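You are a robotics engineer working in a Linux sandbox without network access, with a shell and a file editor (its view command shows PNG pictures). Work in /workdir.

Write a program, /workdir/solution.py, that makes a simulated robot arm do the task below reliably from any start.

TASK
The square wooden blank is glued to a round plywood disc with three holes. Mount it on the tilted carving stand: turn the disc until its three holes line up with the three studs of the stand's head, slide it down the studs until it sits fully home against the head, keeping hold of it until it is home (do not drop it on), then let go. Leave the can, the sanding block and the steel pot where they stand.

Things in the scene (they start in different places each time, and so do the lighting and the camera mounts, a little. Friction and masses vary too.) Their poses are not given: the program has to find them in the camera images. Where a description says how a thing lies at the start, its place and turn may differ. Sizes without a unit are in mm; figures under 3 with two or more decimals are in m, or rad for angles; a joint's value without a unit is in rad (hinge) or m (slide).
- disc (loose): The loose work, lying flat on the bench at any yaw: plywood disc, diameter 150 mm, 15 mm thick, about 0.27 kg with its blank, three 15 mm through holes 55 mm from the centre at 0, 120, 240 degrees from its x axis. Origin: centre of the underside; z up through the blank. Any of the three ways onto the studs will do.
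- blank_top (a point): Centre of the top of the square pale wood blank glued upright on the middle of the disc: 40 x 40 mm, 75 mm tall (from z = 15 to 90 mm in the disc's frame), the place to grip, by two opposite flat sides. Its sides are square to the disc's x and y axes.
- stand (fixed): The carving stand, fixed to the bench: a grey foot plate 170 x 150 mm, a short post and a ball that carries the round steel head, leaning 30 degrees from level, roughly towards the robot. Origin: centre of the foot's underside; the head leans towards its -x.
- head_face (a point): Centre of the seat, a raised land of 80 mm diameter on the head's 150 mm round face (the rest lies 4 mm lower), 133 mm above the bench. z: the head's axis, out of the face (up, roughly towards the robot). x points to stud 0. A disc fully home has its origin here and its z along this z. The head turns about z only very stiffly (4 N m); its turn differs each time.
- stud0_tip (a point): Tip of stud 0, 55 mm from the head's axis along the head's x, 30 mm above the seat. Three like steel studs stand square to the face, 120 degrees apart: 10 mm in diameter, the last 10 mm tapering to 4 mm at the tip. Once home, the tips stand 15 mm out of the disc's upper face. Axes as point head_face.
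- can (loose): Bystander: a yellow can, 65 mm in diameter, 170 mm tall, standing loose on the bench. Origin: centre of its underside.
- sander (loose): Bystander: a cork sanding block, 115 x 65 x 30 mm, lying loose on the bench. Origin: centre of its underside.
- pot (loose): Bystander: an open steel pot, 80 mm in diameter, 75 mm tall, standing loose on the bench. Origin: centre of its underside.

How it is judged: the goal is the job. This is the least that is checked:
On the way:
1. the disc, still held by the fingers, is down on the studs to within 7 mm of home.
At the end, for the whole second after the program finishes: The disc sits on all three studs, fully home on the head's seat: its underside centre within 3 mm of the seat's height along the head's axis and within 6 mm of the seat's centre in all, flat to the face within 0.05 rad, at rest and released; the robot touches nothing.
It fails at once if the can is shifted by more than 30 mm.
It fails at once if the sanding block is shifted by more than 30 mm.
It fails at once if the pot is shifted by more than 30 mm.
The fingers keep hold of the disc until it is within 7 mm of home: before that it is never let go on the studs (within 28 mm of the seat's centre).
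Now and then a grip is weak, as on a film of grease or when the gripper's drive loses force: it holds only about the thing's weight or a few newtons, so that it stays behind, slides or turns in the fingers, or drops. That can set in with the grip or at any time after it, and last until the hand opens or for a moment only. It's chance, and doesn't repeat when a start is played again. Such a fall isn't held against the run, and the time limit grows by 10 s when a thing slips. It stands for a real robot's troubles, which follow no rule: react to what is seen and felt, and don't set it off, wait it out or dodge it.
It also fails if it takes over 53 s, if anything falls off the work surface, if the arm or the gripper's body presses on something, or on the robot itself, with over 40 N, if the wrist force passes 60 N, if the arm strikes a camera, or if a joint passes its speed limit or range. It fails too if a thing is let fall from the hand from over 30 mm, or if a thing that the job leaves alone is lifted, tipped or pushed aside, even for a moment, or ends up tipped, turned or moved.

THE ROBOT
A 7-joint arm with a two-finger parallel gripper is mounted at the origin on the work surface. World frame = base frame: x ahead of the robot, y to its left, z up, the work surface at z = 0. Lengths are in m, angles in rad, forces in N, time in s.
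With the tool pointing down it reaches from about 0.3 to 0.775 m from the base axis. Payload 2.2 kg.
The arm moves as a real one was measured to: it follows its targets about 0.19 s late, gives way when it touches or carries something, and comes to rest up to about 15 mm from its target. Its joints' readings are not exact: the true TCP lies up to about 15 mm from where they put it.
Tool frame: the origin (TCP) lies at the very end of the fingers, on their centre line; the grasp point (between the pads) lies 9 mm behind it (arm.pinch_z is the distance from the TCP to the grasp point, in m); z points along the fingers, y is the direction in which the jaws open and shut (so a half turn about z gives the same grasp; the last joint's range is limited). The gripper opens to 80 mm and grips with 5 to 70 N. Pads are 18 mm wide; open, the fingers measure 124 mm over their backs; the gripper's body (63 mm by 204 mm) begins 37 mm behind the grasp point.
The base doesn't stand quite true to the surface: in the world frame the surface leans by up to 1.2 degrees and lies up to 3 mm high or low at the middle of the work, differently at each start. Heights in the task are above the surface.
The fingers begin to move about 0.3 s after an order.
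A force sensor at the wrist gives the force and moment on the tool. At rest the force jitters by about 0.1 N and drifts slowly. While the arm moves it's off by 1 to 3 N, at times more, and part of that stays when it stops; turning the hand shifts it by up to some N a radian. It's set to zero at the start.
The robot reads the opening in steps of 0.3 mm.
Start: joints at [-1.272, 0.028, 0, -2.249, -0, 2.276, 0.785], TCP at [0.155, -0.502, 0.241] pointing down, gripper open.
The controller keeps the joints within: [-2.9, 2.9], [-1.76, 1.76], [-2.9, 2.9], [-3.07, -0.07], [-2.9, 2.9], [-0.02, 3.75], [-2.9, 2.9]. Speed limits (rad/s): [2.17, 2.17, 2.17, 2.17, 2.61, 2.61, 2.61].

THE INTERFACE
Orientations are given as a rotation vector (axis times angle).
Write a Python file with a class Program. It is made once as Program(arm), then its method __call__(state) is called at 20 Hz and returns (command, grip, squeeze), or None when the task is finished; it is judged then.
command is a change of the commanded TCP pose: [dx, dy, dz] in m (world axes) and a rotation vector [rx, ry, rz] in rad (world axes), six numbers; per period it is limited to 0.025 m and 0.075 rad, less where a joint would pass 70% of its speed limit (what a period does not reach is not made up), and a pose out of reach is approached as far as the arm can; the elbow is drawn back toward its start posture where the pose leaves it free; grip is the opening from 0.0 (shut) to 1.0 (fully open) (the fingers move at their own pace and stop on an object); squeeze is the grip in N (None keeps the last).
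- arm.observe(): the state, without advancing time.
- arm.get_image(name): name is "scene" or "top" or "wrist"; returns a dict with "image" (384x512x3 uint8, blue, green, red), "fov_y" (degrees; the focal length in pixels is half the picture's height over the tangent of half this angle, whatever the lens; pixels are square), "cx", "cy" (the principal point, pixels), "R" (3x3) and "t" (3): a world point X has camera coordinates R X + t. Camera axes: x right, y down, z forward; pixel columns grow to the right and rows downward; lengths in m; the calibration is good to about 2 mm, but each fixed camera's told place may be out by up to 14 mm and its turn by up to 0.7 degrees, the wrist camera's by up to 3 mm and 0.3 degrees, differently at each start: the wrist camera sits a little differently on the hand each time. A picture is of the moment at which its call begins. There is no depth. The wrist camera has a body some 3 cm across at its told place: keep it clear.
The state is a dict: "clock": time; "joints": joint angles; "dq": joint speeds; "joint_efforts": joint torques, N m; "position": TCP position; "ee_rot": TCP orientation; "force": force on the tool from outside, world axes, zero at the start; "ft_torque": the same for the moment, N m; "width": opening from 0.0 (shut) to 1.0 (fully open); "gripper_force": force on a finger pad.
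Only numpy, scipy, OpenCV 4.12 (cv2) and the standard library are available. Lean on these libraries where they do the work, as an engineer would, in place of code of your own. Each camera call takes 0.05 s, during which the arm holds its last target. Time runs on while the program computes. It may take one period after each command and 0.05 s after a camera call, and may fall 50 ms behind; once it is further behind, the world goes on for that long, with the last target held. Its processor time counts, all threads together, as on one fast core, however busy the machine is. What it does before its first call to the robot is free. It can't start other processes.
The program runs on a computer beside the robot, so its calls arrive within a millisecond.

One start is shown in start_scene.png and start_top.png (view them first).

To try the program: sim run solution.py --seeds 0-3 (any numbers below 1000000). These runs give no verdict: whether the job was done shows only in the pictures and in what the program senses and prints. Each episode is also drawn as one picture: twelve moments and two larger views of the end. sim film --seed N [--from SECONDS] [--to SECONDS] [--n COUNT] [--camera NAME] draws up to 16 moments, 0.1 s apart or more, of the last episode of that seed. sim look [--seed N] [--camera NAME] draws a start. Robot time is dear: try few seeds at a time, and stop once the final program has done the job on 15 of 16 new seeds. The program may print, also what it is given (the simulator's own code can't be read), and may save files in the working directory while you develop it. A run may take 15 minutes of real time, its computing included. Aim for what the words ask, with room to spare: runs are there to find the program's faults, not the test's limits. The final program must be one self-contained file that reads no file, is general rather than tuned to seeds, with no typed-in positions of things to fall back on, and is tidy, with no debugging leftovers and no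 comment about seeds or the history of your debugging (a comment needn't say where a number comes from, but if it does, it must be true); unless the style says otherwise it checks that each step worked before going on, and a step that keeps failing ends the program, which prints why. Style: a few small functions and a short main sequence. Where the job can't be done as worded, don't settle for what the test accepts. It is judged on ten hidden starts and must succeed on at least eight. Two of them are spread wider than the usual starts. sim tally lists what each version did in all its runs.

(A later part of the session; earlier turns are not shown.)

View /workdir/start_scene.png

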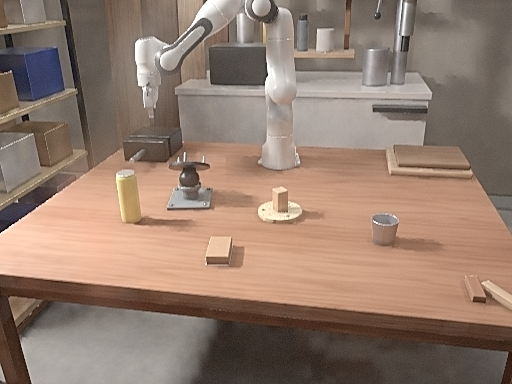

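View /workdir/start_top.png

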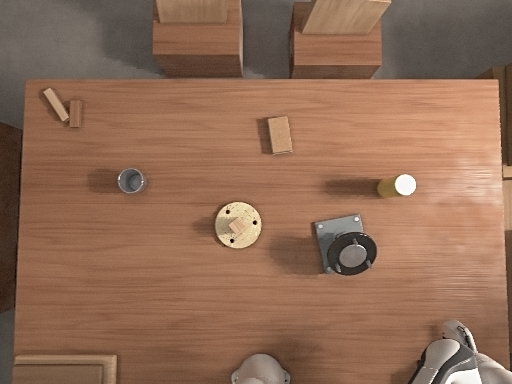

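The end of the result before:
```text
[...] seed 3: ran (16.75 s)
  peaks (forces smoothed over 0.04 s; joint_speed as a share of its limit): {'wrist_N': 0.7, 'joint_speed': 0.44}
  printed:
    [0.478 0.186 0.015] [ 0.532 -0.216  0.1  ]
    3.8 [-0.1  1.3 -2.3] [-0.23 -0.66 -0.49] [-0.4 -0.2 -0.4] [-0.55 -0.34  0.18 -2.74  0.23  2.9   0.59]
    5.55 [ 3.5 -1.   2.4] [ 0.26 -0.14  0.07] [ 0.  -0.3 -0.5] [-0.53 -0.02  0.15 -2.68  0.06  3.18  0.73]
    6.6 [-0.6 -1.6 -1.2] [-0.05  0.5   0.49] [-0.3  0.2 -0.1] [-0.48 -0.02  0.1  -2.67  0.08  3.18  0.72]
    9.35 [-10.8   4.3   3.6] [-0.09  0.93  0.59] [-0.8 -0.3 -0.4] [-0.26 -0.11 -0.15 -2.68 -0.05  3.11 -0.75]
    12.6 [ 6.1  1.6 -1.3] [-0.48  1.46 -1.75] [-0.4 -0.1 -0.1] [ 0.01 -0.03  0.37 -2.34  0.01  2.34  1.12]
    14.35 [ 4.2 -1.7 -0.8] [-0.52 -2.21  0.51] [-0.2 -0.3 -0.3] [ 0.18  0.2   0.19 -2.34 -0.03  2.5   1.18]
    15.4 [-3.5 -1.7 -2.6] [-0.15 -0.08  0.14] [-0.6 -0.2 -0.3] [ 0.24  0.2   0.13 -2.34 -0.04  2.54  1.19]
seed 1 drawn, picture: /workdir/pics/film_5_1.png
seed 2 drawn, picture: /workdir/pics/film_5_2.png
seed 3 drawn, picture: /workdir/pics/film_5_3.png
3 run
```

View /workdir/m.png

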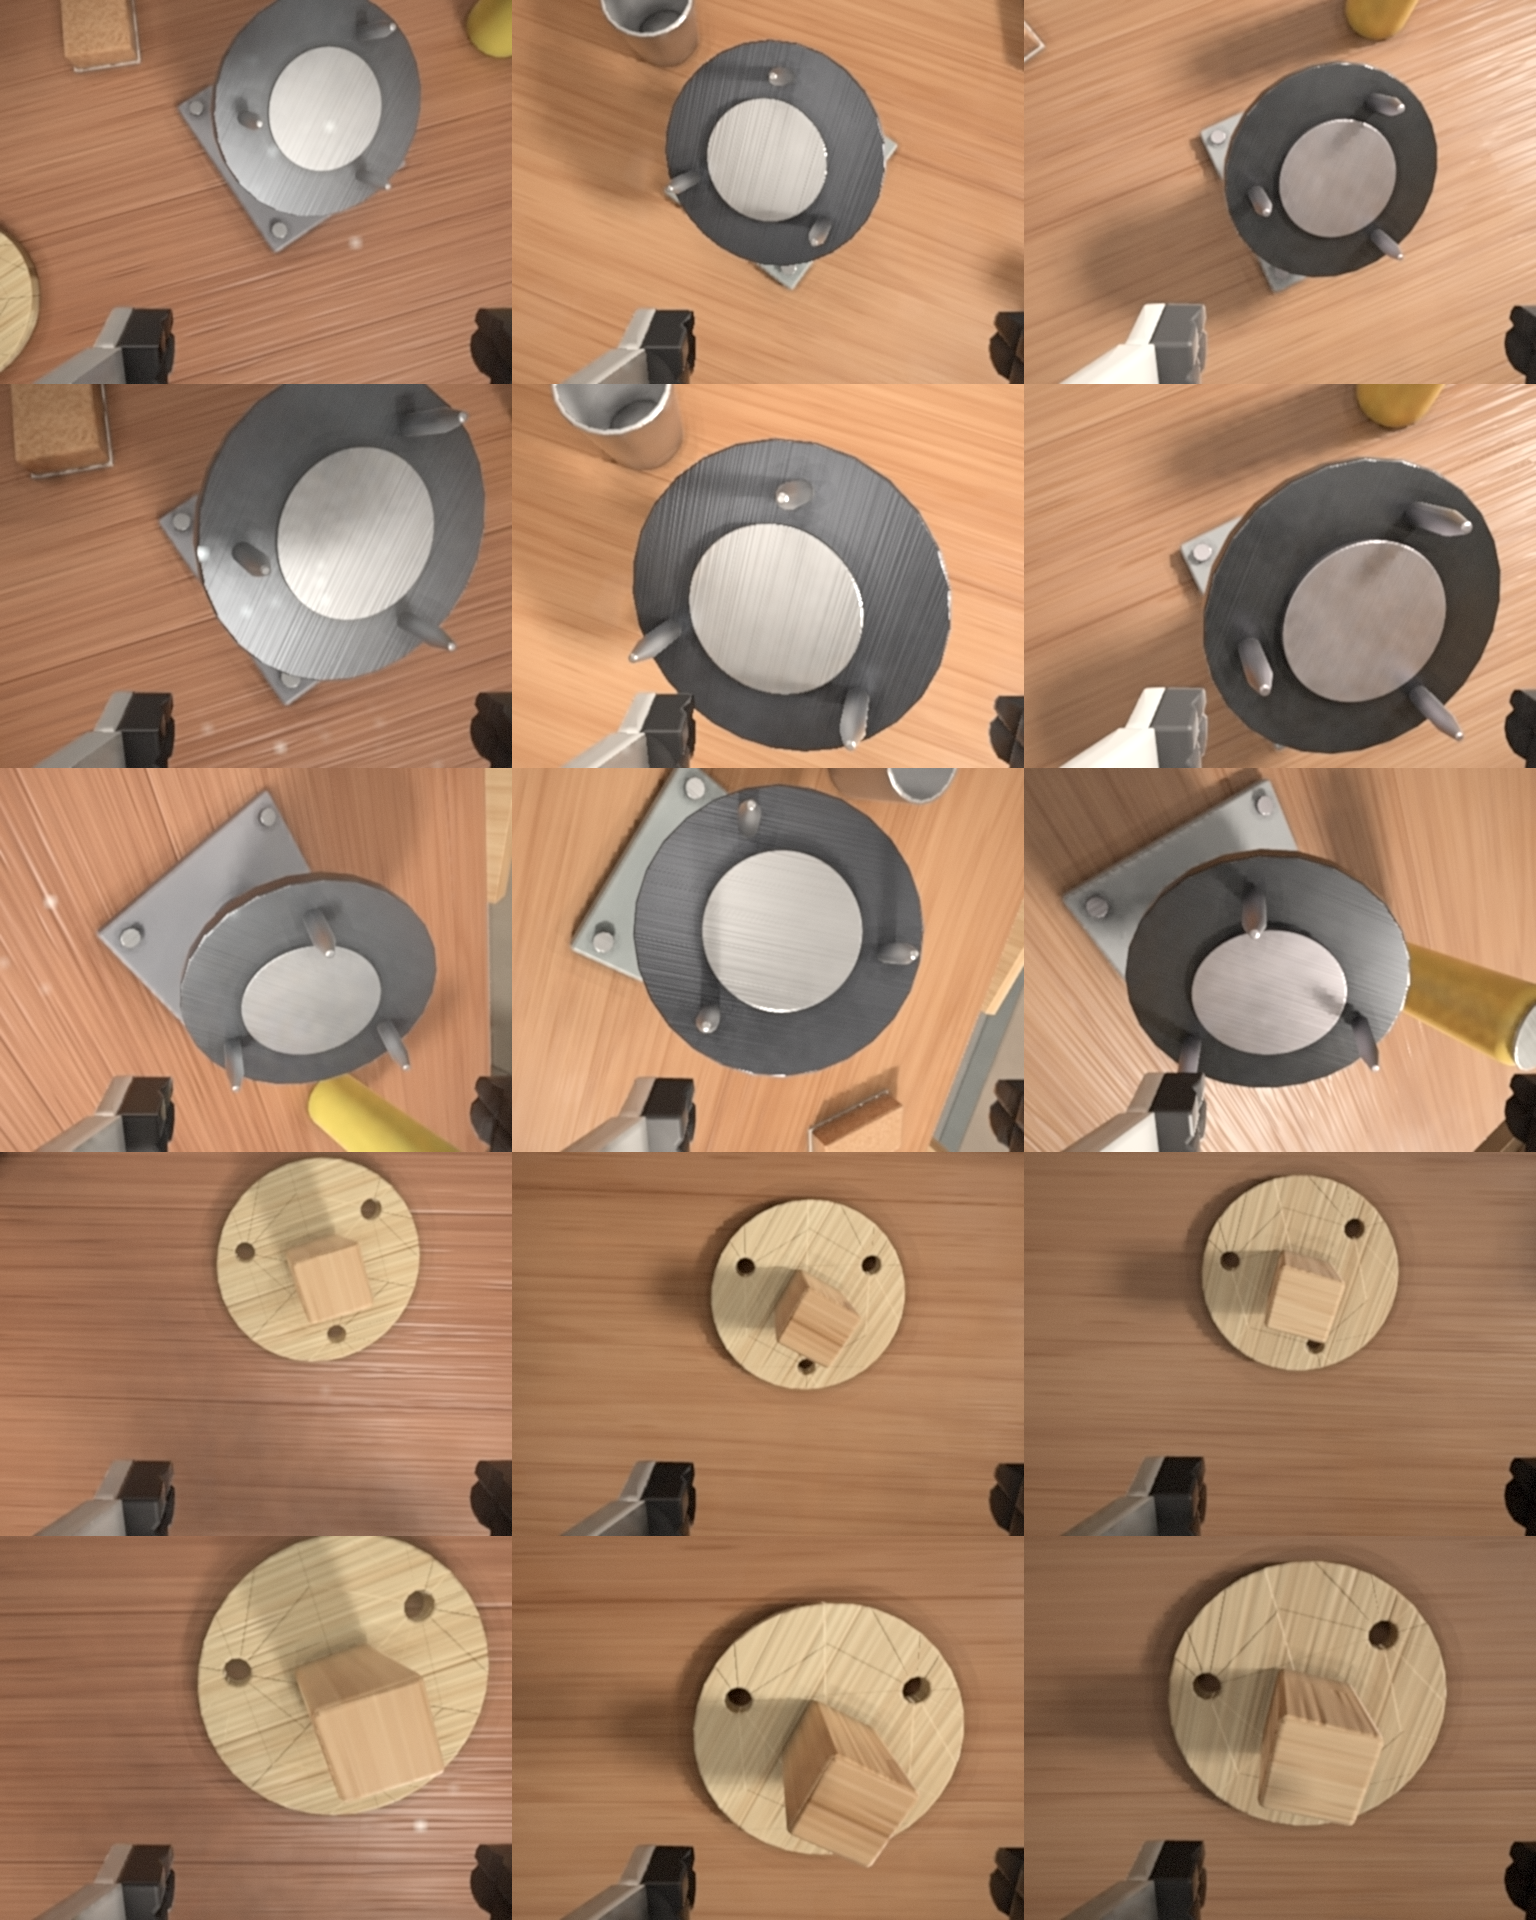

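```bash
cd /workdir; cat > vis.py <<'E'
"""Mount the plywood disc on the three studs of the tilted carving stand.

The top camera says roughly where things are. The wrist camera measures the head, the disc on the
bench and the disc in the hand, by fitting their known outlines to the edges in the picture.
The wrist force guides the disc down the studs. Poses are 4x4 matrices.
"""
import cv2
import numpy as np
from scipy.optimize import least_squares
from scipy.spatial.transform import Rotation

cv2.setNumThreads(1)

DISC_R, DISC_T, HOLE_R, BLANK_HALF, BLANK_TOP = 0.075, 0.015, 0.0075, 0.020, 0.090
HEAD_R, SEAT_R, SEAT_STEP, SEAT_HEIGHT, LEAN = 0.075, 0.040, 0.004, 0.133, np.pi / 6
STUD_R, STUD_LENGTH, PITCH_R = 0.005, 0.030, 0.055
CAN_R, CAN_HEIGHT = 0.0325, 0.170
THIRDS = np.arange(3) * 2 * np.pi / 3
CELL = 0.003                              # side of a cell in the rectified views
UP = np.array([0.0, 0.0, 1.0])


class Failed(Exception):
    """A step did not work; the message says why."""


# ---------------------------------------------------------------- geometry

def pose(position=(0, 0, 0), rotvec=(0, 0, 0)):
    T = np.eye(4)
    T[:3, :3] = Rotation.from_rotvec(rotvec).as_matrix()
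    T[:3, 3] = position
    return T


def turn(angle):
    return pose(rotvec=angle * UP)


def above(height):
    return pose(height * UP)


def apply(T, points):
    return points @ T[:3, :3].T + T[:3, 3]


def difference(goal, start):
    """Shift and rotation vector, in world axes, that take start to goal."""
    rotation = Rotation.from_matrix(goal[:3, :3] @ start[:3, :3].T)
    return np.r_[goal[:3, 3] - start[:3, 3], rotation.as_rotvec()]


def moved(T, step):
    """T after a shift and a rotation about its own origin, both in world axes."""
    result = pose(T[:3, 3] + step[:3], step[3:])
    result[:3, :3] = result[:3, :3] @ T[:3, :3]
    return result


def polar(radius, angle, z=0.0):
    return np.stack(np.broadcast_arrays(radius * np.cos(angle), radius * np.sin(angle), z), -1)


# ---------------------------------------------------------------- pictures

class View:
    """A picture and its calibration."""

    def __init__(self, shot):
        self.R, self.t = np.array(shot["R"]), np.array(shot["t"])
        self.eye = -self.R.T @ self.t
        self.size = np.array(shot["image"].shape[1::-1])
        self.focal = self.size[1] / 2 / np.tan(np.radians(shot["fov_y"]) / 2)
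        self.centre = np.array([shot["cx"], shot["cy"]])
        self.log = cv2.GaussianBlur(np.log(shot["image"].astype(np.float32) + 20), (0, 0), 0.7)

    def project(self, points):
        p = points @ self.R.T + self.t
        return self.focal * p[..., :2] / np.maximum(p[..., 2:], 0.01) + self.centre

    def sample(self, pixels):
        """Log of blue, green and red at a 2D array of pixel positions."""
        return cv2.remap(self.log, pixels.astype(np.float32), None, cv2.INTER_LINEAR,
                         borderMode=cv2.BORDER_REPLICATE)

    def rectify(self, plane, reach):
        """Grid of world points on the xy plane of a pose, and the log colours seen there."""
        k = np.arange(-reach, reach, CELL)
        x, y = np.meshgrid(k, k, indexing="ij")
        points = apply(plane, np.dstack([x, y, 0 * x]))
        return points, cv2.split(self.sample(self.project(points)))


def kernel_grid(reach):
    k = np.arange(-round(reach / CELL), round(reach / CELL) + 1) * CELL
    x, y = np.meshgrid(k, k, indexing="ij")
    return x, y, np.hypot(x, y) + 1e-9


def ring_score(image, radius):
    """For every cell, how well a circle about it is brighter inside than outside (-1 to 1)."""
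    x, y, r = kernel_grid(radius + 3 * CELL)
    weight = np.exp(-((r - radius) / CELL) ** 2)
    weight /= weight.sum() * r
    gx, gy = np.gradient(image)
    norm = np.hypot(gx, gy) + 0.04
    return -cv2.filter2D(gx / norm, -1, weight * x) - cv2.filter2D(gy / norm, -1, weight * y)


def blob_score(image, radius, surround):
    """For every cell, the mean within radius less the mean on a band beyond surround."""
    r = kernel_grid(surround + 0.02)[2]
    inner, outer = r < radius, (r > surround) & (r < surround + 0.02)
    return cv2.filter2D(image, -1, inner / inner.sum() - outer / outer.sum())


def peak(points, score):
    best = np.unravel_index(score.argmax(), score.shape)
    return points[best], score[best]


def bench_peak(points, score, least, name):
    """The best-scoring point in front of the robot and within its reach."""
    radius = np.hypot(points[..., 0], points[..., 1])
    point, value = peak(points, score * ((points[..., 0] > 0.2) & (radius > 0.28) & (radius < 0.88)))
    if value < least:
        raise Failed(f"the {name} is not to be seen on the bench")
    return point


def bench_view(view, height):
    return view.rectify(pose((0.5, 0, height)), 0.65)


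def spot_disc(top):
    points, (_, green, _) = bench_view(top, DISC_T)
    return bench_peak(points, ring_score(green, DISC_R), 0.3, "disc")


def spot_stand(top):
    points, (blue, _, red) = bench_view(top, 0.75 * SEAT_HEIGHT)
    grey = -np.clip(red - blue, 0.1, 0.4)
    return bench_peak(points, blob_score(grey, 0.07, 0.13), 0.1, "stand")


def spot_can(views):
    """The place on the bench above which all the views show yellow."""
    score = 0
    for view in views:
        for height in np.array([0.2, 0.5, 0.8]) * CAN_HEIGHT:
            points, (blue, green, red) = bench_view(view, height)
            score = score + np.clip((green - blue) - 1.5 * (red - green), 0, 0.5)
    return peak(points, blob_score(score, CAN_R, 2 * CAN_R))[0]


# ---------------------------------------------------------------- outlines
# An outline is an array with a row for each edge point: place (3), tangent (3), part number.

def edge_rows(points, tangents, part):
    return np.c_[points, np.broadcast_to(tangents, points.shape), np.full(len(points), part)]


def circle(centre, radius, count, part):
    angles = np.linspace(0, 2 * np.pi, count, endpoint=False)
    return edge_rows(centre + polar(radius, angles), polar(1, angles + np.pi / 2), part)


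def line(a, b, count, part):
    points = a + np.linspace(0.12, 0.88, count)[:, None] * (b - a)
    return edge_rows(points, (b - a) / np.linalg.norm(b - a), part)


RIM, DETAIL, CORE = range(3)              # parts: outer rim; studs or holes; seat or blank


def head_outline(eye):
    """Edges of the head in its own frame, as seen from eye."""
    rows = [circle(-SEAT_STEP * UP, HEAD_R, 90, RIM), circle(0 * UP, SEAT_R, 60, CORE)]
    for foot in polar(PITCH_R, THIRDS):
        bearing = np.arctan2(eye[1] - foot[1], eye[0] - foot[0])
        for side in (bearing + np.pi / 2, bearing - np.pi / 2):
            shoulder = foot + polar(STUD_R, side, STUD_LENGTH - 0.010)
            rows += [line(foot + polar(STUD_R, side), shoulder, 9, DETAIL),
                     line(shoulder, foot + polar(0.002, side, STUD_LENGTH), 5, DETAIL)]
    return np.vstack(rows)


def behind_blank(points, eye):
    """Whether the blank cuts the line of sight from eye to each point."""
    box = np.array([[-BLANK_HALF, -BLANK_HALF, DISC_T], [BLANK_HALF, BLANK_HALF, BLANK_TOP]])
    box += np.array([[-0.002], [0.002]])
    crossings = (box[:, None] - eye) / (points - eye + 1e-12)
    return crossings.min(0).max(1) < crossings.max(0).min(1)


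def disc_outline(eye):
    """Edges of the disc in its own frame, as seen from eye."""
    rim = circle(DISC_T * UP, DISC_R, 90, RIM)
    holes = [circle(centre, HOLE_R, 20, DETAIL) for centre in polar(PITCH_R, THIRDS, DISC_T)]
    flat = np.vstack([rim] + holes)
    rows = [flat[~behind_blank(flat[:, :3], eye)]]
    sides = np.arange(4) * np.pi / 2
    facing = polar(1, sides) @ eye > BLANK_HALF
    for i, side in enumerate(sides):
        a, b = polar(BLANK_HALF * np.sqrt(2), side + np.array([-1, 1]) * np.pi / 4)
        rows.append(line(a + BLANK_TOP * UP, b + BLANK_TOP * UP, 8, CORE))
        if facing[i]:
            rows.append(line(a + DISC_T * UP, b + DISC_T * UP, 8, CORE))
        if facing[i] != facing[i - 1]:
            rows.append(line(a + DISC_T * UP, a + BLANK_TOP * UP, 8, CORE))
    return np.vstack(rows)


def edge_profiles(view, outline, T, parts, span):
    """Visible outline rows, their pixels and normals, and the edge strength across each."""
    rows = outline(apply(np.linalg.inv(T), view.eye))
    rows = rows[np.isin(rows[:, 6], parts)]
    pixels = view.project(apply(T, rows[:, :3]))
    inside = np.all((pixels > 3) & (pixels < view.size - 4), axis=1)
    if inside.sum() < 8:
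        raise Failed("the thing looked for is out of the picture")
    rows, pixels = rows[inside], pixels[inside]
    along = view.project(apply(T, rows[:, :3] + 1e-4 * rows[:, 3:6])) - pixels
    along /= np.linalg.norm(along, axis=1, keepdims=True)
    normals = along[:, ::-1] * [1, -1]
    across = pixels[:, None] + np.arange(-span - 1, span + 2)[:, None] * normals[:, None]
    colours = sum(view.sample(across + shift * along[:, None]) for shift in (-1.5, 0, 1.5)) / 3
    slope = colours[:, 2:] - colours[:, :-2]
    strength = np.hypot(slope.mean(2), 4 * slope.std(2))
    return rows, pixels, normals, strength


def support(view, outline, T, parts, span=1):
    """How well the picture's edges bear out these parts of the outline (0 to 1)."""
    strength = edge_profiles(view, outline, T, parts, span)[3].max(1)
    return np.mean(strength / (strength + 0.1))


def fit(view, outline, T, parts, spans):
    """Refine pose T so that the outline meets the edges, searched within each span of pixels."""
    for span in spans:
        rows, pixels, normals, strength = edge_profiles(view, outline, T, parts, span)
        offsets = np.arange(-span, span + 1)
        best = (strength * np.exp(-0.5 * (offsets / span) ** 2))[:, 1:-1].argmax(1) + 1
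        left, mid, right = (strength[np.arange(len(best)), best + k] for k in (-1, 0, 1))
        fraction = np.clip(0.5 * (right - left) / np.maximum(2 * mid - left - right, 1e-6), -1, 1)
        edges = pixels + (offsets[best] + fraction)[:, None] * normals
        weights = np.sqrt(mid / (mid + 0.1))

        def misses(step):
            seen = view.project(apply(moved(T, step), rows[:, :3]))
            return np.r_[weights * np.sum((seen - edges) * normals, 1), 3 * step[3:]]

        T = moved(T, least_squares(misses, np.zeros(6), loss="cauchy", f_scale=max(span / 6, 0.5),
                                   x_scale=[1, 1, 1, 15, 15, 15], max_nfev=6).x)
    return T


def best_turn(view, outline, T, angles, parts, span):
    return max((T @ turn(a) for a in angles), key=lambda t: support(view, outline, t, parts, span))


def leaning(position, heading):
    return pose(position, heading * UP) @ pose(rotvec=(0, -LEAN, 0))


def search_head(view, spot):
    """The head's pose, but for its turn, from a rough place of the stand."""
    found = []
    for heading in np.radians(np.arange(-60, 61, 15)) + np.arctan2(spot[1], spot[0]) / 2:
        points, (blue, green, red) = view.rectify(leaning((*spot[:2], SEAT_HEIGHT), heading), 0.16)
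        centre, score = peak(points, ring_score(green, SEAT_R) + ring_score(blue - red, HEAD_R))
        found.append((score, leaning(centre, heading)))
    return fit(view, head_outline, max(found, key=lambda f: f[0])[1], (RIM, CORE), (10, 6, 3))


def measure_head(view, guess):
    head = fit(view, head_outline, guess, (RIM, CORE), (14, 8, 4, 3))
    head = best_turn(view, head_outline, head, np.radians(np.arange(-60, 60, 1.5)), (DETAIL,), 1)
    return fit(view, head_outline, head, (RIM, CORE, DETAIL), (3, 3, 2))


def search_disc(view, spot):
    """The pose of the disc lying on the bench near spot."""
    points, (_, green, _) = view.rectify(pose(spot), 0.16)
    centre, _ = peak(points, ring_score(green, DISC_R))
    disc = fit(view, disc_outline, pose(centre - DISC_T * UP), (RIM,), (10, 5))
    disc = pose(disc[:3, 3])
    disc = best_turn(view, disc_outline, disc, np.radians(np.arange(0, 120, 3)), (DETAIL,), 2)
    disc = fit(view, disc_outline, disc, (RIM, DETAIL), (5, 3))
    fits = [fit(view, disc_outline, disc @ turn(a), (RIM, DETAIL, CORE), (4, 3)) for a in THIRDS]
    print([round(support(view, disc_outline, t, (CORE,)),2) for t in fits])
    return max(fits, key=lambda t: support(view, disc_outline, t, (CORE,)))
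E
cat > t2.py <<'E'
from vis import *
import pickle,glob,time
np.set_printoptions(suppress=True,linewidth=200)
def draw(shot,outline,T):
    v=View(shot); im=cv2.resize(shot['image'],None,fx=2,fy=2,interpolation=cv2.INTER_CUBIC)
    for p in v.project(apply(T,outline(apply(np.linalg.inv(T),v.eye))[:,:3])): cv2.circle(im,((p*2+.5)*16).astype(int),16,(0,255,0),-1,cv2.LINE_AA,4)
    return im
def rep(v,o,T):
    z=T[:3,2]; h=np.arctan2(-z[1],-z[0]); L=np.linalg.inv(leaning((0,0,0),h))@T if o is head_outline else T
    print((T[:3,3]*1e3).round(1),'tilt %.2f head %.1f turn %.2f'%(np.degrees(np.arccos(z[2])),np.degrees(h),np.degrees(np.arctan2(L[1,0],L[0,0]))%120),[round(float(support(v,o,T,(k,))),2) for k in range(3)])
if __name__=='__main__':
  out=[]
  for f in sorted(glob.glob('d/p1_*')):
    log,p=pickle.load(open(f,'rb')); V=[View(s) for s in p]
    t=time.process_time();D=spot_disc(V[0]);S=spot_stand(V[0]);print(D,S,spot_can(V[:2]),time.process_time()-t)
    t=time.process_time();H=search_head(V[2],S);print(time.process_time()-t)
    ims=[]
    for i in (2,3,4,5):
        t=time.process_time();H=measure_head(V[i],H);rep(V[i],head_outline,H)
        if i==4: ims.append(draw(p[i],head_outline,H))
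    print(time.process_time()-t)
    for i in (6,7,8):
        t=time.process_time();T=search_disc(V[i],D);rep(V[i],disc_outline,T)
    print(time.process_time()-t)
    ims.append(draw(p[i],disc_outline,T)); out.append(np.hstack(ims))
  cv2.imwrite('m.png',np.vstack(out))
E
python3 t2.py
```

View /workdir/m.png

```text
[0.534 0.166 0.015] [ 0.588   -0.167    0.09975] [ 0.663 -0.419  0.136] 0.10985024499999996
0.050857568000000075
[ 590.1 -200.9  136.4] tilt 29.07 head 18.0 turn 64.37 [0.71, 0.46, 0.75]
[ 589.9 -199.   137. ] tilt 29.70 head 16.9 turn 65.47 [0.71, 0.57, 0.75]
[ 589.9 -199.   137. ] tilt 29.79 head 17.3 turn 65.20 [0.71, 0.57, 0.75]
[ 589.6 -203.3  136.4] tilt 28.91 head 17.6 turn 64.25 [0.71, 0.61, 0.74]
0.07877469100000001
[np.float32(0.24), np.float32(0.44), np.float32(0.28)]
[551.6 140.    7.1] tilt 1.55 head -50.3 turn 80.33 [0.77, 0.78, 0.44]
[np.float32(0.23), np.float32(0.42), np.float32(0.21)]
[550.4 143.1   5.9] tilt 1.16 head -89.4 turn 80.49 [0.76, 0.75, 0.42]
[np.float32(0.28), np.float32(0.43), np.float32(0.22)]
[550.4 143.3   5.8] tilt 1.25 head -103.6 turn 80.50 [0.76, 0.75, 0.43]
0.06943644299999985
[ 0.54  -0.113  0.015] [0.549   0.217   0.09975] [ 0.681 -0.365  0.136] 0.09514577300000004
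0.050212238999999936
[528.1 226.2 134.5] tilt 30.30 head -16.4 turn 19.60 [0.78, 0.66, 0.81]
[525.9 227.5 134.4] tilt 30.58 head -15.1 turn 18.50 [0.77, 0.69, 0.76]
[526.2 227.7 134.5] tilt 30.51 head -15.1 turn 18.47 [0.77, 0.69, 0.75]
[530.5 226.8 136.2] tilt 32.25 head -14.6 turn 16.55 [0.78, 0.47, 0.69]
0.07730652999999998
[np.float32(0.45), np.float32(0.33), np.float32(0.38)]
[ 529.4 -129.7    2.2] tilt 1.98 head -103.8 turn 63.14 [0.82, 0.85, 0.45]
[np.float32(0.46), np.float32(0.28), np.float32(0.3)]
[ 530.  -125.7    1.9] tilt 0.92 head -74.2 turn 63.41 [0.82, 0.83, 0.46]
[np.float32(0.46), np.float32(0.28), np.float32(0.3)]
[ 530.1 -125.7    1.9] tilt 0.90 head -73.6 turn 63.36 [0.82, 0.84, 0.46]
0.06997236400000029
[0.48  0.187 0.015] [ 0.531   -0.215    0.09975] [ 0.66  -0.365  0.136] 0.09498056300000002
0.04902799800000013
[ 494.6 -230.2  129.7] tilt 31.06 head 2.5 turn 75.55 [0.78, 0.74, 0.8]
[ 495.1 -228.3  129.6] tilt 31.17 head 3.3 turn 74.69 [0.78, 0.74, 0.72]
[ 495.  -228.4  129.6] tilt 31.25 head 3.4 turn 74.72 [0.78, 0.74, 0.74]
[ 494.9 -229.7  131. ] tilt 31.63 head 4.1 turn 73.71 [0.79, 0.63, 0.81]
0.07888551100000019
[np.float32(0.48), np.float32(0.33), np.float32(0.32)]
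[487.6 188.5   1.8] tilt 2.09 head -25.8 turn 76.30 [0.8, 0.85, 0.48]
[np.float32(0.52), np.float32(0.35), np.float32(0.31)]
[486.2 191.6   0.8] tilt 1.83 head -25.0 turn 76.29 [0.8, 0.84, 0.52]
[np.float32(0.51), np.float32(0.36), np.float32(0.31)]
[486.1 191.8   0.8] tilt 1.78 head -26.3 turn 76.31 [0.8, 0.84, 0.51]
0.0689443230000002
```

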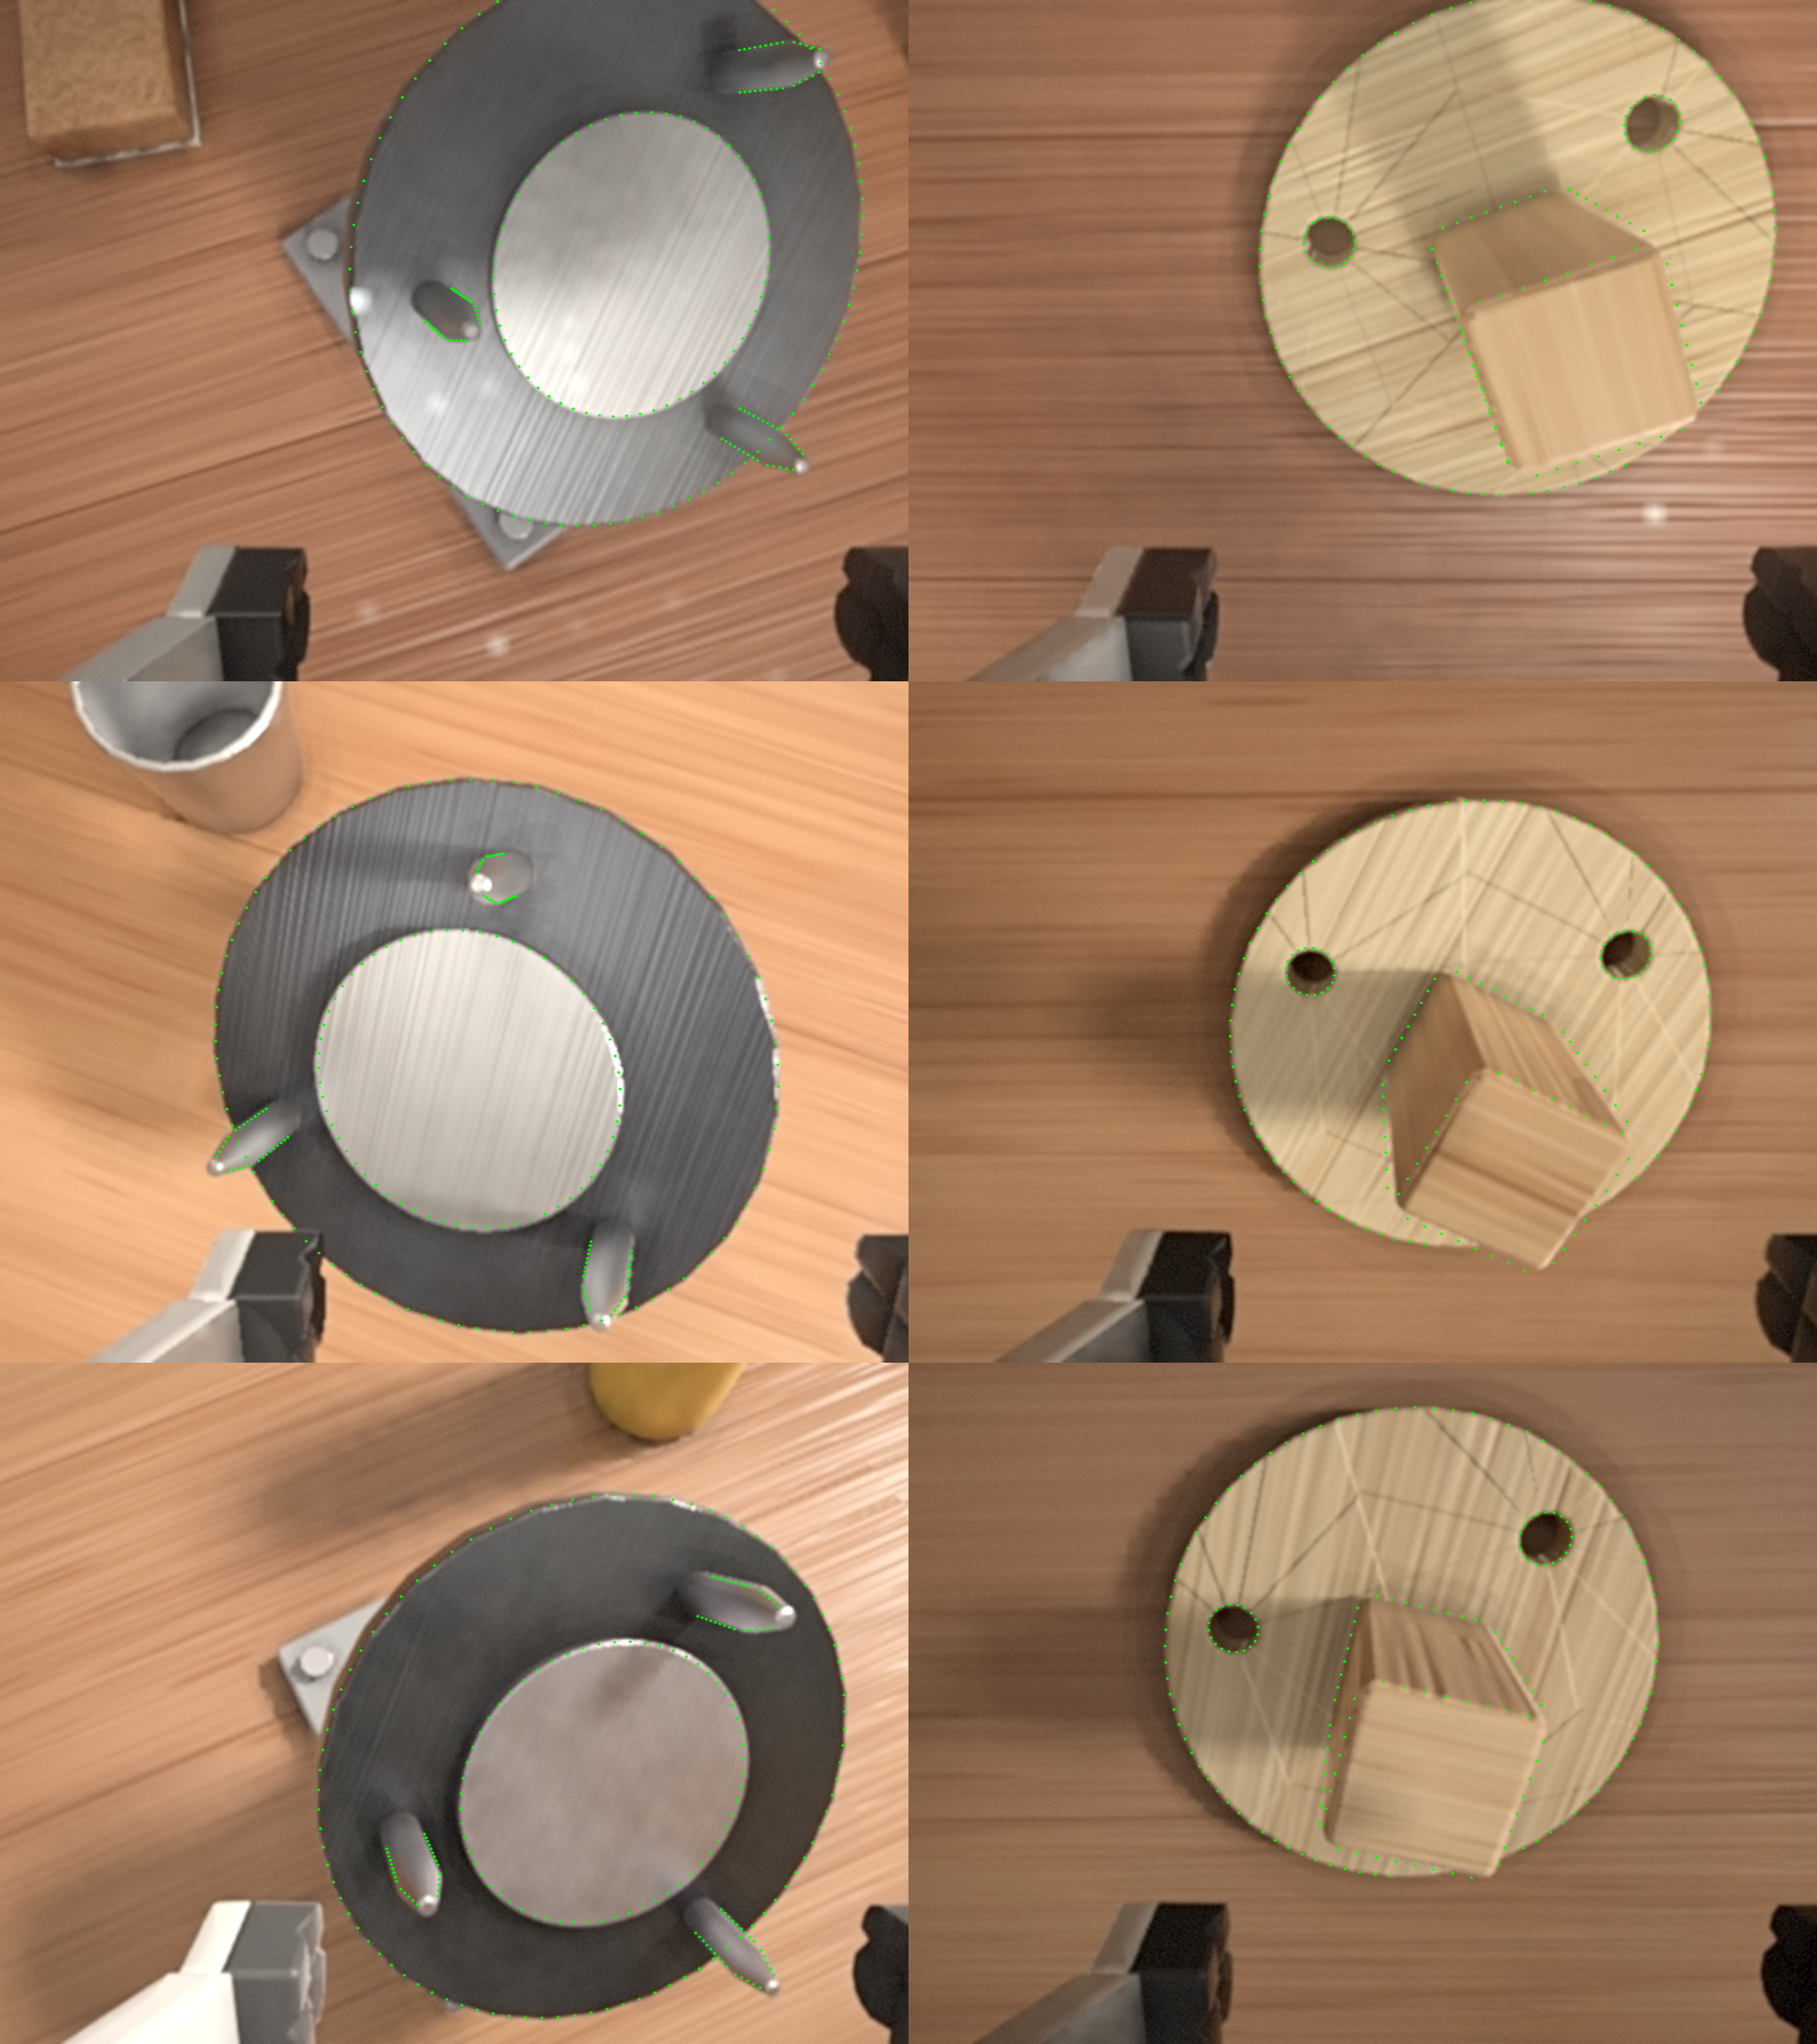

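```bash
cd /workdir; cat > t3.py <<'E'
from vis import *
import pickle,glob
np.set_printoptions(suppress=True,linewidth=200,precision=2)
import vis
log,p=pickle.load(open(sorted(glob.glob('d/p1_*'))[0],'rb'))
c=np.cumsum([l[1][:3] for l in log[:-1]],0)+log[0][0]['position']
for i in list(range(70,130,2)): print(log[i][0]['clock'].__round__(2),c[i]*1e3,log[i][0]['position']*1e3)
E
python3 t3.py
cat > ctl.py <<'E'


def track_disc(view, guess):
    """The disc's pose near a guess, or None if it is not there."""
    try:
        disc = fit(view, disc_outline, guess, (RIM, DETAIL), (24, 14, 8, 4, 3))
        return disc if recognised(view, disc_outline, disc) else None
    except Failed:
        return None


def recognised(view, outline, T):
    return support(view, outline, T, (RIM,)) > 0.45 and support(view, outline, T, (DETAIL,)) > 0.4


# ---------------------------------------------------------------- the arm

class Robot:
    """Motions are generators that yield one command a period."""

    def __init__(self, arm):
        self.arm = arm
        self.opening = 1.0
        self.targets = [self.hand()]

    def hand(self):
        state = self.arm.observe()
        return pose(state["position"], state["ee_rot"])

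    def force(self):
        return np.array(self.arm.observe()["force"])

    def gap(self):
        return self.arm.observe()["width"] * FULL_GAP

    def look(self, camera="wrist"):
        return View(self.arm.get_image(camera))

    def follow(self, target):
        """Step to target, and make up part of the error to the target that is due by now."""
        lag = difference(self.targets[0], self.hand())
        command = difference(target, self.targets[-1]) + GAIN * lag
        self.targets = self.targets[1 - LAG:] + [target]
        yield command

    def move(self, goal, speed=FAST):
        """Go smoothly to goal, on an arc about the base."""
        ends = (self.targets[-1], goal)
        first, last = (bearing(T) for T in ends)
        start = turn(-first) @ ends[0]
        step = difference(turn(-last) @ goal, start)
        length = np.hypot(np.linalg.norm(step[:3]), (last - first) * start[0, 3])
        angle = np.linalg.norm(step[3:]) + abs(last - first) / 2
        duration = max(length / speed, angle / TURN_RATE) + 0.4
        for s in (1 - np.cos(np.linspace(0, np.pi, int(duration / PERIOD) + 1)[1:])) / 2:
            yield from self.follow(turn(first + s * (last - first)) @ moved(start, s * step))

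    def settle(self, tolerance=0.001):
        """Wait, 1.5 s at the most, until the hand rests at its target."""
        calm = 0
        for _ in range(30):
            yield from self.follow(self.targets[-1])
            error = difference(self.targets[-1], self.hand())
            near = max(np.linalg.norm(error[:3]), 0.1 * np.linalg.norm(error[3:])) < tolerance
            calm = calm + 1 if near else 0
            if calm == 3:
                return

    def go(self, goal, speed=FAST, tolerance=0.001):
        yield from self.move(goal, speed)
        yield from self.settle(tolerance)

    def fingers(self, opening):
        """Open or shut the fingers and wait until they stop."""
        self.opening = opening
        gaps = []
        while len(gaps) < 10 or (len(gaps) < 40 and np.ptp(gaps[-3:]) > 0.0004):
            gaps.append(self.gap())
            yield np.zeros(6)
        self.targets = [self.hand()]

    def press(self, goal, axis):
        """Advance along -axis toward goal until something bears the push, then ease off."""
        tare, heights = self.force(), []
        for _ in range(160):
            error = difference(goal, self.hand())
            heights.append(-error[:3] @ axis)
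            load = self.force() - tare
            if heights[-1] < -OVERTRAVEL:
                break
            if load @ axis > 0.7 * PUSH and len(heights) > 8 and heights[-8] - heights[-1] < 0.0004:
                break
            yield comply(error, load, axis, PUSH)
        for _ in range(12):
            yield comply(np.zeros(6), self.force() - tare, axis, 0.3 * PUSH)
        self.targets = [self.hand()]


def comply(error, load, axis, push):
    """Command that aims for a push along axis, and yields to side forces while holding its line."""
    side = 0.5 * GAIN * error[:3] + YIELD * load
    side -= (side @ axis) * axis
    advance = np.clip(YIELD * (push - load @ axis), -CREEP * PERIOD, CREEP * PERIOD)
    free = np.clip(1 - np.linalg.norm(load) / 5, 0, 1)
    return np.r_[side - advance * axis, GAIN * free * error[3:]]


def bearing(T):
    return np.arctan2(T[1, 3], T[0, 3])


def rotation_between(a, b):
    return np.linalg.norm(difference(a, b)[3:])


def raised(T, height):
    """T moved straight up or down to a height above the bench."""
    return above(height - T[2, 3]) @ T


# ---------------------------------------------------------------- the steps

def survey_head(robot, spot):
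    """Measure the head from where the hand will be when the disc meets the studs, so that the
    errors of joints and camera mount are the same both times. Returns the head and that hand pose."""
    rough = leaning((*spot[:2], SEAT_HEIGHT), np.arctan2(spot[1], spot[0]) / 2)
    upright = rough @ pose(rotvec=(0, LEAN / 2, 0))
    yield from robot.go(upright @ above(0.16) @ SIDEWAYS, tolerance=0.004)
    head = search_head(robot.look(), spot)
    for _ in range(3):
        hand = leaning(head[:3, 3], np.arctan2(-head[1, 2], -head[0, 2])) @ above(GRIP_HEIGHT + HOVER) @ SIDEWAYS
        yield from robot.go(hand, tolerance=0.002)
        view = robot.look()
        head = measure_head(view, head)
        NOTE('head', view, head_outline, head)
        if recognised(view, head_outline, head) and abs(np.arccos(head[2, 2]) - LEAN) < 0.1:
            return head, hand
        head = search_head(view, spot)
    raise Failed("the head and its studs could not be measured")


def find_disc(robot, spot):
    """Measure the disc on the bench from high above."""
    hand = pose((*spot[:2], TRAVEL_HEIGHT), np.arctan2(spot[1], spot[0]) * UP) @ SIDEWAYS
    yield from robot.go(hand, tolerance=0.004)
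    view = robot.look()
    disc = search_disc(view, spot)
    NOTE('disc far', view, disc_outline, disc)
    if not recognised(view, disc_outline, disc) or disc[2, 2] < 0.9:
        raise Failed("the disc is not lying face up where it was seen")
    return disc


def seated(head, grip, near):
    """Of the three hand poses that put the gripped disc home, the one turned least from near."""
    return min((head @ turn(a) @ grip for a in THIRDS), key=lambda T: rotation_between(T, near))


def choose_grip(disc, head, survey, can):
    """The hand's pose in the disc's frame: clear of head and can, within the wrist's range, and
    leading to a hand pose on the stand close to that of the survey."""
    body = np.array([[x, y, 0] for x in (-0.032, 0.032) for y in (-0.102, 0, 0.102)] + [[0.09, -0.02, 0]])

    def cost(grip):
        hand = disc @ grip
        corners = apply(hand, body)[:, :2]
        room = min(np.linalg.norm(corners - centre[:2], axis=1).min() - radius
                   for centre, radius in ((head[:3, 3], HEAD_R), (can, CAN_R)))
        twist = rotation_between(hand, turn(bearing(hand)) @ turn(-0.5) @ SIDEWAYS)
        return (100 * max(0.04 - room, 0) + 10 * (twist > 2.1) + 0.1 * twist
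                + rotation_between(seated(head, grip, survey), survey))

    return min((above(GRIP_HEIGHT) @ turn(k * np.pi / 2) @ SIDEWAYS for k in range(4)), key=cost)


def grasp(robot, disc, grip):
    """Come down over the blank, correcting by sight, and close. Returns the disc's pose."""
    yield from robot.move(disc @ above(0.17) @ grip)
    for height, speed in ((0.06, FAST), (0, SLOW)):
        yield from robot.go(disc @ above(height) @ grip, speed, 0.0015)
        view = robot.look()
        disc = track_disc(view, disc)
        NOTE('disc near', view, disc_outline, disc)
        if disc is None:
            raise Failed("the disc was lost from sight on the way down")
    yield from robot.go(disc @ grip, SLOW)
    yield from robot.fingers(0.0)
    return disc


def sense_grip(robot, grip):
    """The hand's pose in the disc's frame as the camera sees it."""
    if abs(robot.gap() - 2 * BLANK_HALF) > 0.004:
        raise Failed("the blank is not between the fingers")
    hand, view = robot.hand(), robot.look()
    disc = track_disc(view, hand @ np.linalg.inv(grip))
    NOTE('held', view, disc_outline, disc, hand)
    if disc is None:
        raise Failed("the disc is not seen in the hand")
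    return np.linalg.inv(disc) @ hand


def job(robot):
    top = robot.look("top")
    stand, spot, can = spot_stand(top), spot_disc(top), spot_can([top, robot.look("scene")])
    head, survey = yield from survey_head(robot, stand)
    disc = yield from find_disc(robot, spot)
    grip = choose_grip(disc, head, survey, can)
    disc = yield from grasp(robot, disc, grip)
    grip = sense_grip(robot, grip)
    yield from robot.move(raised(robot.hand(), CARRY_HEIGHT))
    grip = sense_grip(robot, grip)
    hover = seated(head @ above(HOVER), grip, survey)
    yield from robot.move(raised(hover, CARRY_HEIGHT))
    yield from robot.move(hover)
    grip = sense_grip(robot, grip)
    yield from robot.go(seated(head @ above(HOVER), grip, survey))
    yield from robot.press(seated(head, grip, survey), head[:3, 2])
    grip = sense_grip(robot, grip)
    print('home', (np.linalg.inv(head) @ robot.hand() @ np.linalg.inv(grip))[:3, 3] * 1e3)
    yield from robot.fingers(1.0)
    disc = robot.hand() @ np.linalg.inv(grip)
    yield from robot.go(robot.hand() @ above(-0.05), SLOW, 0.003)
    view = robot.look()
    disc = track_disc(view, disc)
    NOTE('end', view, disc_outline, disc)
    print('end', (np.linalg.inv(head) @ disc)[:3, 2:].T * 1e3)


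class Program:
    def __init__(self, arm):
        self.robot = Robot(arm)
        self.commands = job(self.robot)

    def __call__(self, state):
        try:
            command = next(self.commands, None)
        except Failed as why:
            print("Stopped:", why)
            return None
        return None if command is None else (command, self.robot.opening, SQUEEZE)
E
python3 - <<'E'
s=open('vis.py').read()
s=s.replace('''UP = np.array([0.0, 0.0, 1.0])
''','''UP = np.array([0.0, 0.0, 1.0])

PERIOD, LAG, GAIN = 0.05, 4, 0.15         # s; periods the arm lags; share of error made up a period
FAST, SLOW, CREEP, TURN_RATE = 0.28, 0.10, 0.025, 0.9      # m/s, m/s, m/s, rad/s
FULL_GAP, SQUEEZE = 0.080, 60.0
PUSH, YIELD = 10.0, 0.00012               # N to seat the disc; m given way per N and period
GRIP_HEIGHT = 0.055                       # fingertips above the disc's underside
HOVER = STUD_LENGTH + 0.010               # disc above the seat before it is pushed on
OVERTRAVEL = 0.010
TRAVEL_HEIGHT, CARRY_HEIGHT = 0.25, 0.28  # fingertips above the bench
SIDEWAYS = np.array([[0, 1, 0, 0], [1, 0, 0, 0], [0, 0, -1, 0], [0, 0, 0, 1.0]])  # hand down, jaws along x
''')
s=s.replace("    print([round(support","    NOTE([round(support")
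open('solution.py','w').write(s+open('ctl.py').read())
E
cat > wrap.py <<'E'


import pickle, time
np.set_printoptions(suppress=True,linewidth=200,precision=1)
_P=Program; _L=[]; _S=[]; _N=[]; _A=[None]
def NOTE(tag,view=None,o=None,T=None,hand=None):
    t=_A[0].observe()['clock']
    if view is None or T is None: print('%.2f'%t,tag,T); return
    _N.append((tag,len(_S)-1,o.__name__,T))
    X=T if hand is None else np.linalg.inv(hand)@T
    print('%.2f'%t,tag,X[:3,3]*1e3,np.degrees(X[:3,2]),'yaw %.1f'%np.degrees(np.arctan2(X[1,0],X[0,0])),' '.join('%.2f'%support(view,o,T,(k,)) for k in range(2)))
class _Arm:
    def __init__(s,a): s.a=a; s.pinch_z=a.pinch_z
    def observe(s): return s.a.observe()
    def get_image(s,n):
        st=s.a.observe(); d=s.a.get_image(n); _S.append(dict(d,st=st,name=n)); return d
class Program(_P):
    def __init__(s,arm):
        _A[0]=arm; _L.clear(); _S.clear(); _N.clear(); super().__init__(_Arm(arm))
    def __call__(s,st):
        c=super().__call__(st); _L.append((st,c,s.robot.targets[-1]))
        if c is None: pickle.dump((_L,_S,_N),open('/workdir/d/r_%d_%.3f.pkl'%(time.time()*1000,st['clock']),'wb'))
        return c
E
cat > dev.sh <<'E'
cat solution.py wrap.py > dev.py; sim run dev.py --seeds $1
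E
sh dev.sh 1-2
```

```text
3.6 [ 492.15 -142.07  280.22] [ 487.74 -142.35  280.25]
3.7 [ 492.15 -142.07  280.22] [ 487.77 -142.41  280.35]
3.8 [ 492.43 -142.14  279.77] [ 487.85 -142.34  280.42]
3.95 [ 494.62 -142.68  276.2 ] [ 487.96 -142.24  280.46]
4.05 [ 498.77 -143.71  269.42] [ 488.23 -142.26  280.27]
4.15 [ 504.5  -145.13  260.07] [ 489.24 -142.52  278.83]
4.25 [ 511.23 -146.79  249.09] [ 491.39 -143.04  274.79]
4.35 [ 518.3  -148.54  237.55] [ 495.08 -143.84  267.83]
4.45 [ 525.03 -150.21  226.57] [ 500.38 -144.62  258.4 ]
4.55 [ 530.75 -151.63  217.23] [ 506.93 -145.21  247.41]
4.65 [ 534.91 -152.66  210.44] [ 513.9  -146.07  235.96]
4.75 [ 537.1  -153.2   206.87] [ 520.26 -148.15  225.17]
4.85 [ 537.38 -153.27  206.42] [ 525.33 -151.3   216.06]
4.95 [ 537.38 -153.27  206.42] [ 529.07 -153.65  209.5 ]
5.05 [ 537.38 -153.27  206.42] [ 531.52 -154.43  206.12]
5.15 [ 537.38 -153.27  206.42] [ 532.95 -154.22  205.44]
5.25 [ 537.38 -153.27  206.42] [ 533.7  -153.82  205.94]
5.35 [ 537.38 -153.27  206.42] [ 534.04 -153.6   206.19]
5.45 [ 537.38 -153.27  206.42] [ 534.09 -153.56  206.21]
5.55 [ 537.31 -153.26  206.45] [ 534.07 -153.6   206.19]
5.7 [ 536.88 -153.23  206.63] [ 534.06 -153.61  206.16]
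5.8 [ 536.45 -153.2   206.81] [ 534.08 -153.51  206.15]
5.9 [ 536.39 -153.2   206.84] [ 534.09 -153.52  206.16]
6.0 [ 536.39 -153.2   206.84] [ 534.08 -153.75  206.22]
6.1 [ 536.39 -153.2   206.84] [ 534.05 -153.96  206.26]
6.2 [ 536.39 -153.2   206.84] [ 534.08 -153.92  206.27]
6.3 [ 536.39 -153.2   206.84] [ 534.2  -153.54  206.27]
6.4 [ 536.39 -153.2   206.84] [ 534.34 -153.06  206.27]
6.5 [ 536.39 -153.2   206.84] [ 534.43 -152.79  206.27]
6.6 [ 536.36 -153.19  206.89] [ 534.46 -152.69  206.26]
seed 1: ran (30.57 s, 0.07 s of it while the program computed)
  peaks (forces smoothed over 0.04 s; joint_speed as a share of its limit): {'wrist_N': 12.95, 'joint_speed': 0.69}
  printed:
    6.07 head [ 587.5 -207.4  133.4] [-26.5  -7.4  50.3] yaw -41.7 0.70 0.49
    9.07 [np.float32(0.32), np.float32(0.5), np.float32(0.31)] None
    9.07 disc far [551.9 134.5   7.4] [-0.4  1.3 57.3] yaw -159.7 0.80 0.81
    11.87 disc near [549.5 139.    5.5] [ 0.4  1.1 57.3] yaw -159.5 0.80 0.77
    14.42 disc near [548.8 141.    5.1] [ 0.2  1.1 57.3] yaw -159.4 0.77 0.72
    17.27 held [-0.1 -1.7 56.1] [ -0.1  -0.2 -57.3] yaw -90.2 0.75 0.72
    18.47 held [-0.3 -1.9 56.7] [  0.2  -0.1 -57.3] yaw -90.0 0.63 0.64
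    20.77 held [-0.1 -1.7 56.3] [  0.1  -0.2 -57.3] yaw -90.1 0.67 0.70
    25.97 held [ 0.2 -1.8 56.1] [ -0.3   0.  -57.3] yaw -90.1 0.68 0.67
    home [-0.4  0.1  3.7]
    29.27 end [ 583.7 -209.1  135.5] [-26.   -7.7  50.5] yaw -157.3 0.74 0.73
    end [[ 11.    1.7 999.9]
     [ -1.   -2.4   3.8]]
seed 2: ran (32.3 s, 0.05 s of it while the program computed)
  peaks (forces smoothed over 0.04 s; joint_speed as a share of its limit): {'wrist_N': 5.79, 'joint_speed': 0.7}
  printed:
    6.60 head [531.3 223.4 138.7] [-28.7   7.7  49. ] yaw 5.6 0.77 0.60
    9.70 [np.float32(0.62), np.float32(0.42), np.float32(0.37)] None
    9.70 disc far [ 532.2 -132.1    3.3] [-1.3  0.7 57.3] yaw 63.4 0.82 0.87
    13.90 disc near [ 534.7 -124.1    1.5] [-0.7  0.3 57.3] yaw 63.7 0.82 0.84
    16.35 disc near [ 535.  -122.3    1.1] [-0.7  0.1 57.3] yaw 64.0 0.76 0.79
    19.20 held [-0.6  0.3 57. ] [  0.2   0.1 -57.3] yaw 89.6 0.78 0.70
    20.40 held [-1.   0.2 57.4] [  1.1  -0.1 -57.3] yaw 89.8 0.70 0.63
    23.80 held [-0.7  0.3 57. ] [  0.2  -0.  -57.3] yaw 90.0 0.60 0.61
    27.75 held [ 0.4  0.3 57. ] [ -0.9  -0.1 -57.3] yaw 90.1 0.60 0.65
    home [-1.7 -1.6 22.1]
    31.00 end [524.6 226.1 149.8] [-37.8   5.8  42.7] yaw 4.4 0.51 0.50
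    end [[-194.6  -14.5  980.8]
     [  -0.2    1.    13.2]]
seed 1 drawn, picture: /workdir/pics/film_7_1.png
seed 2 drawn, picture: /workdir/pics/film_7_2.png
2 run
```

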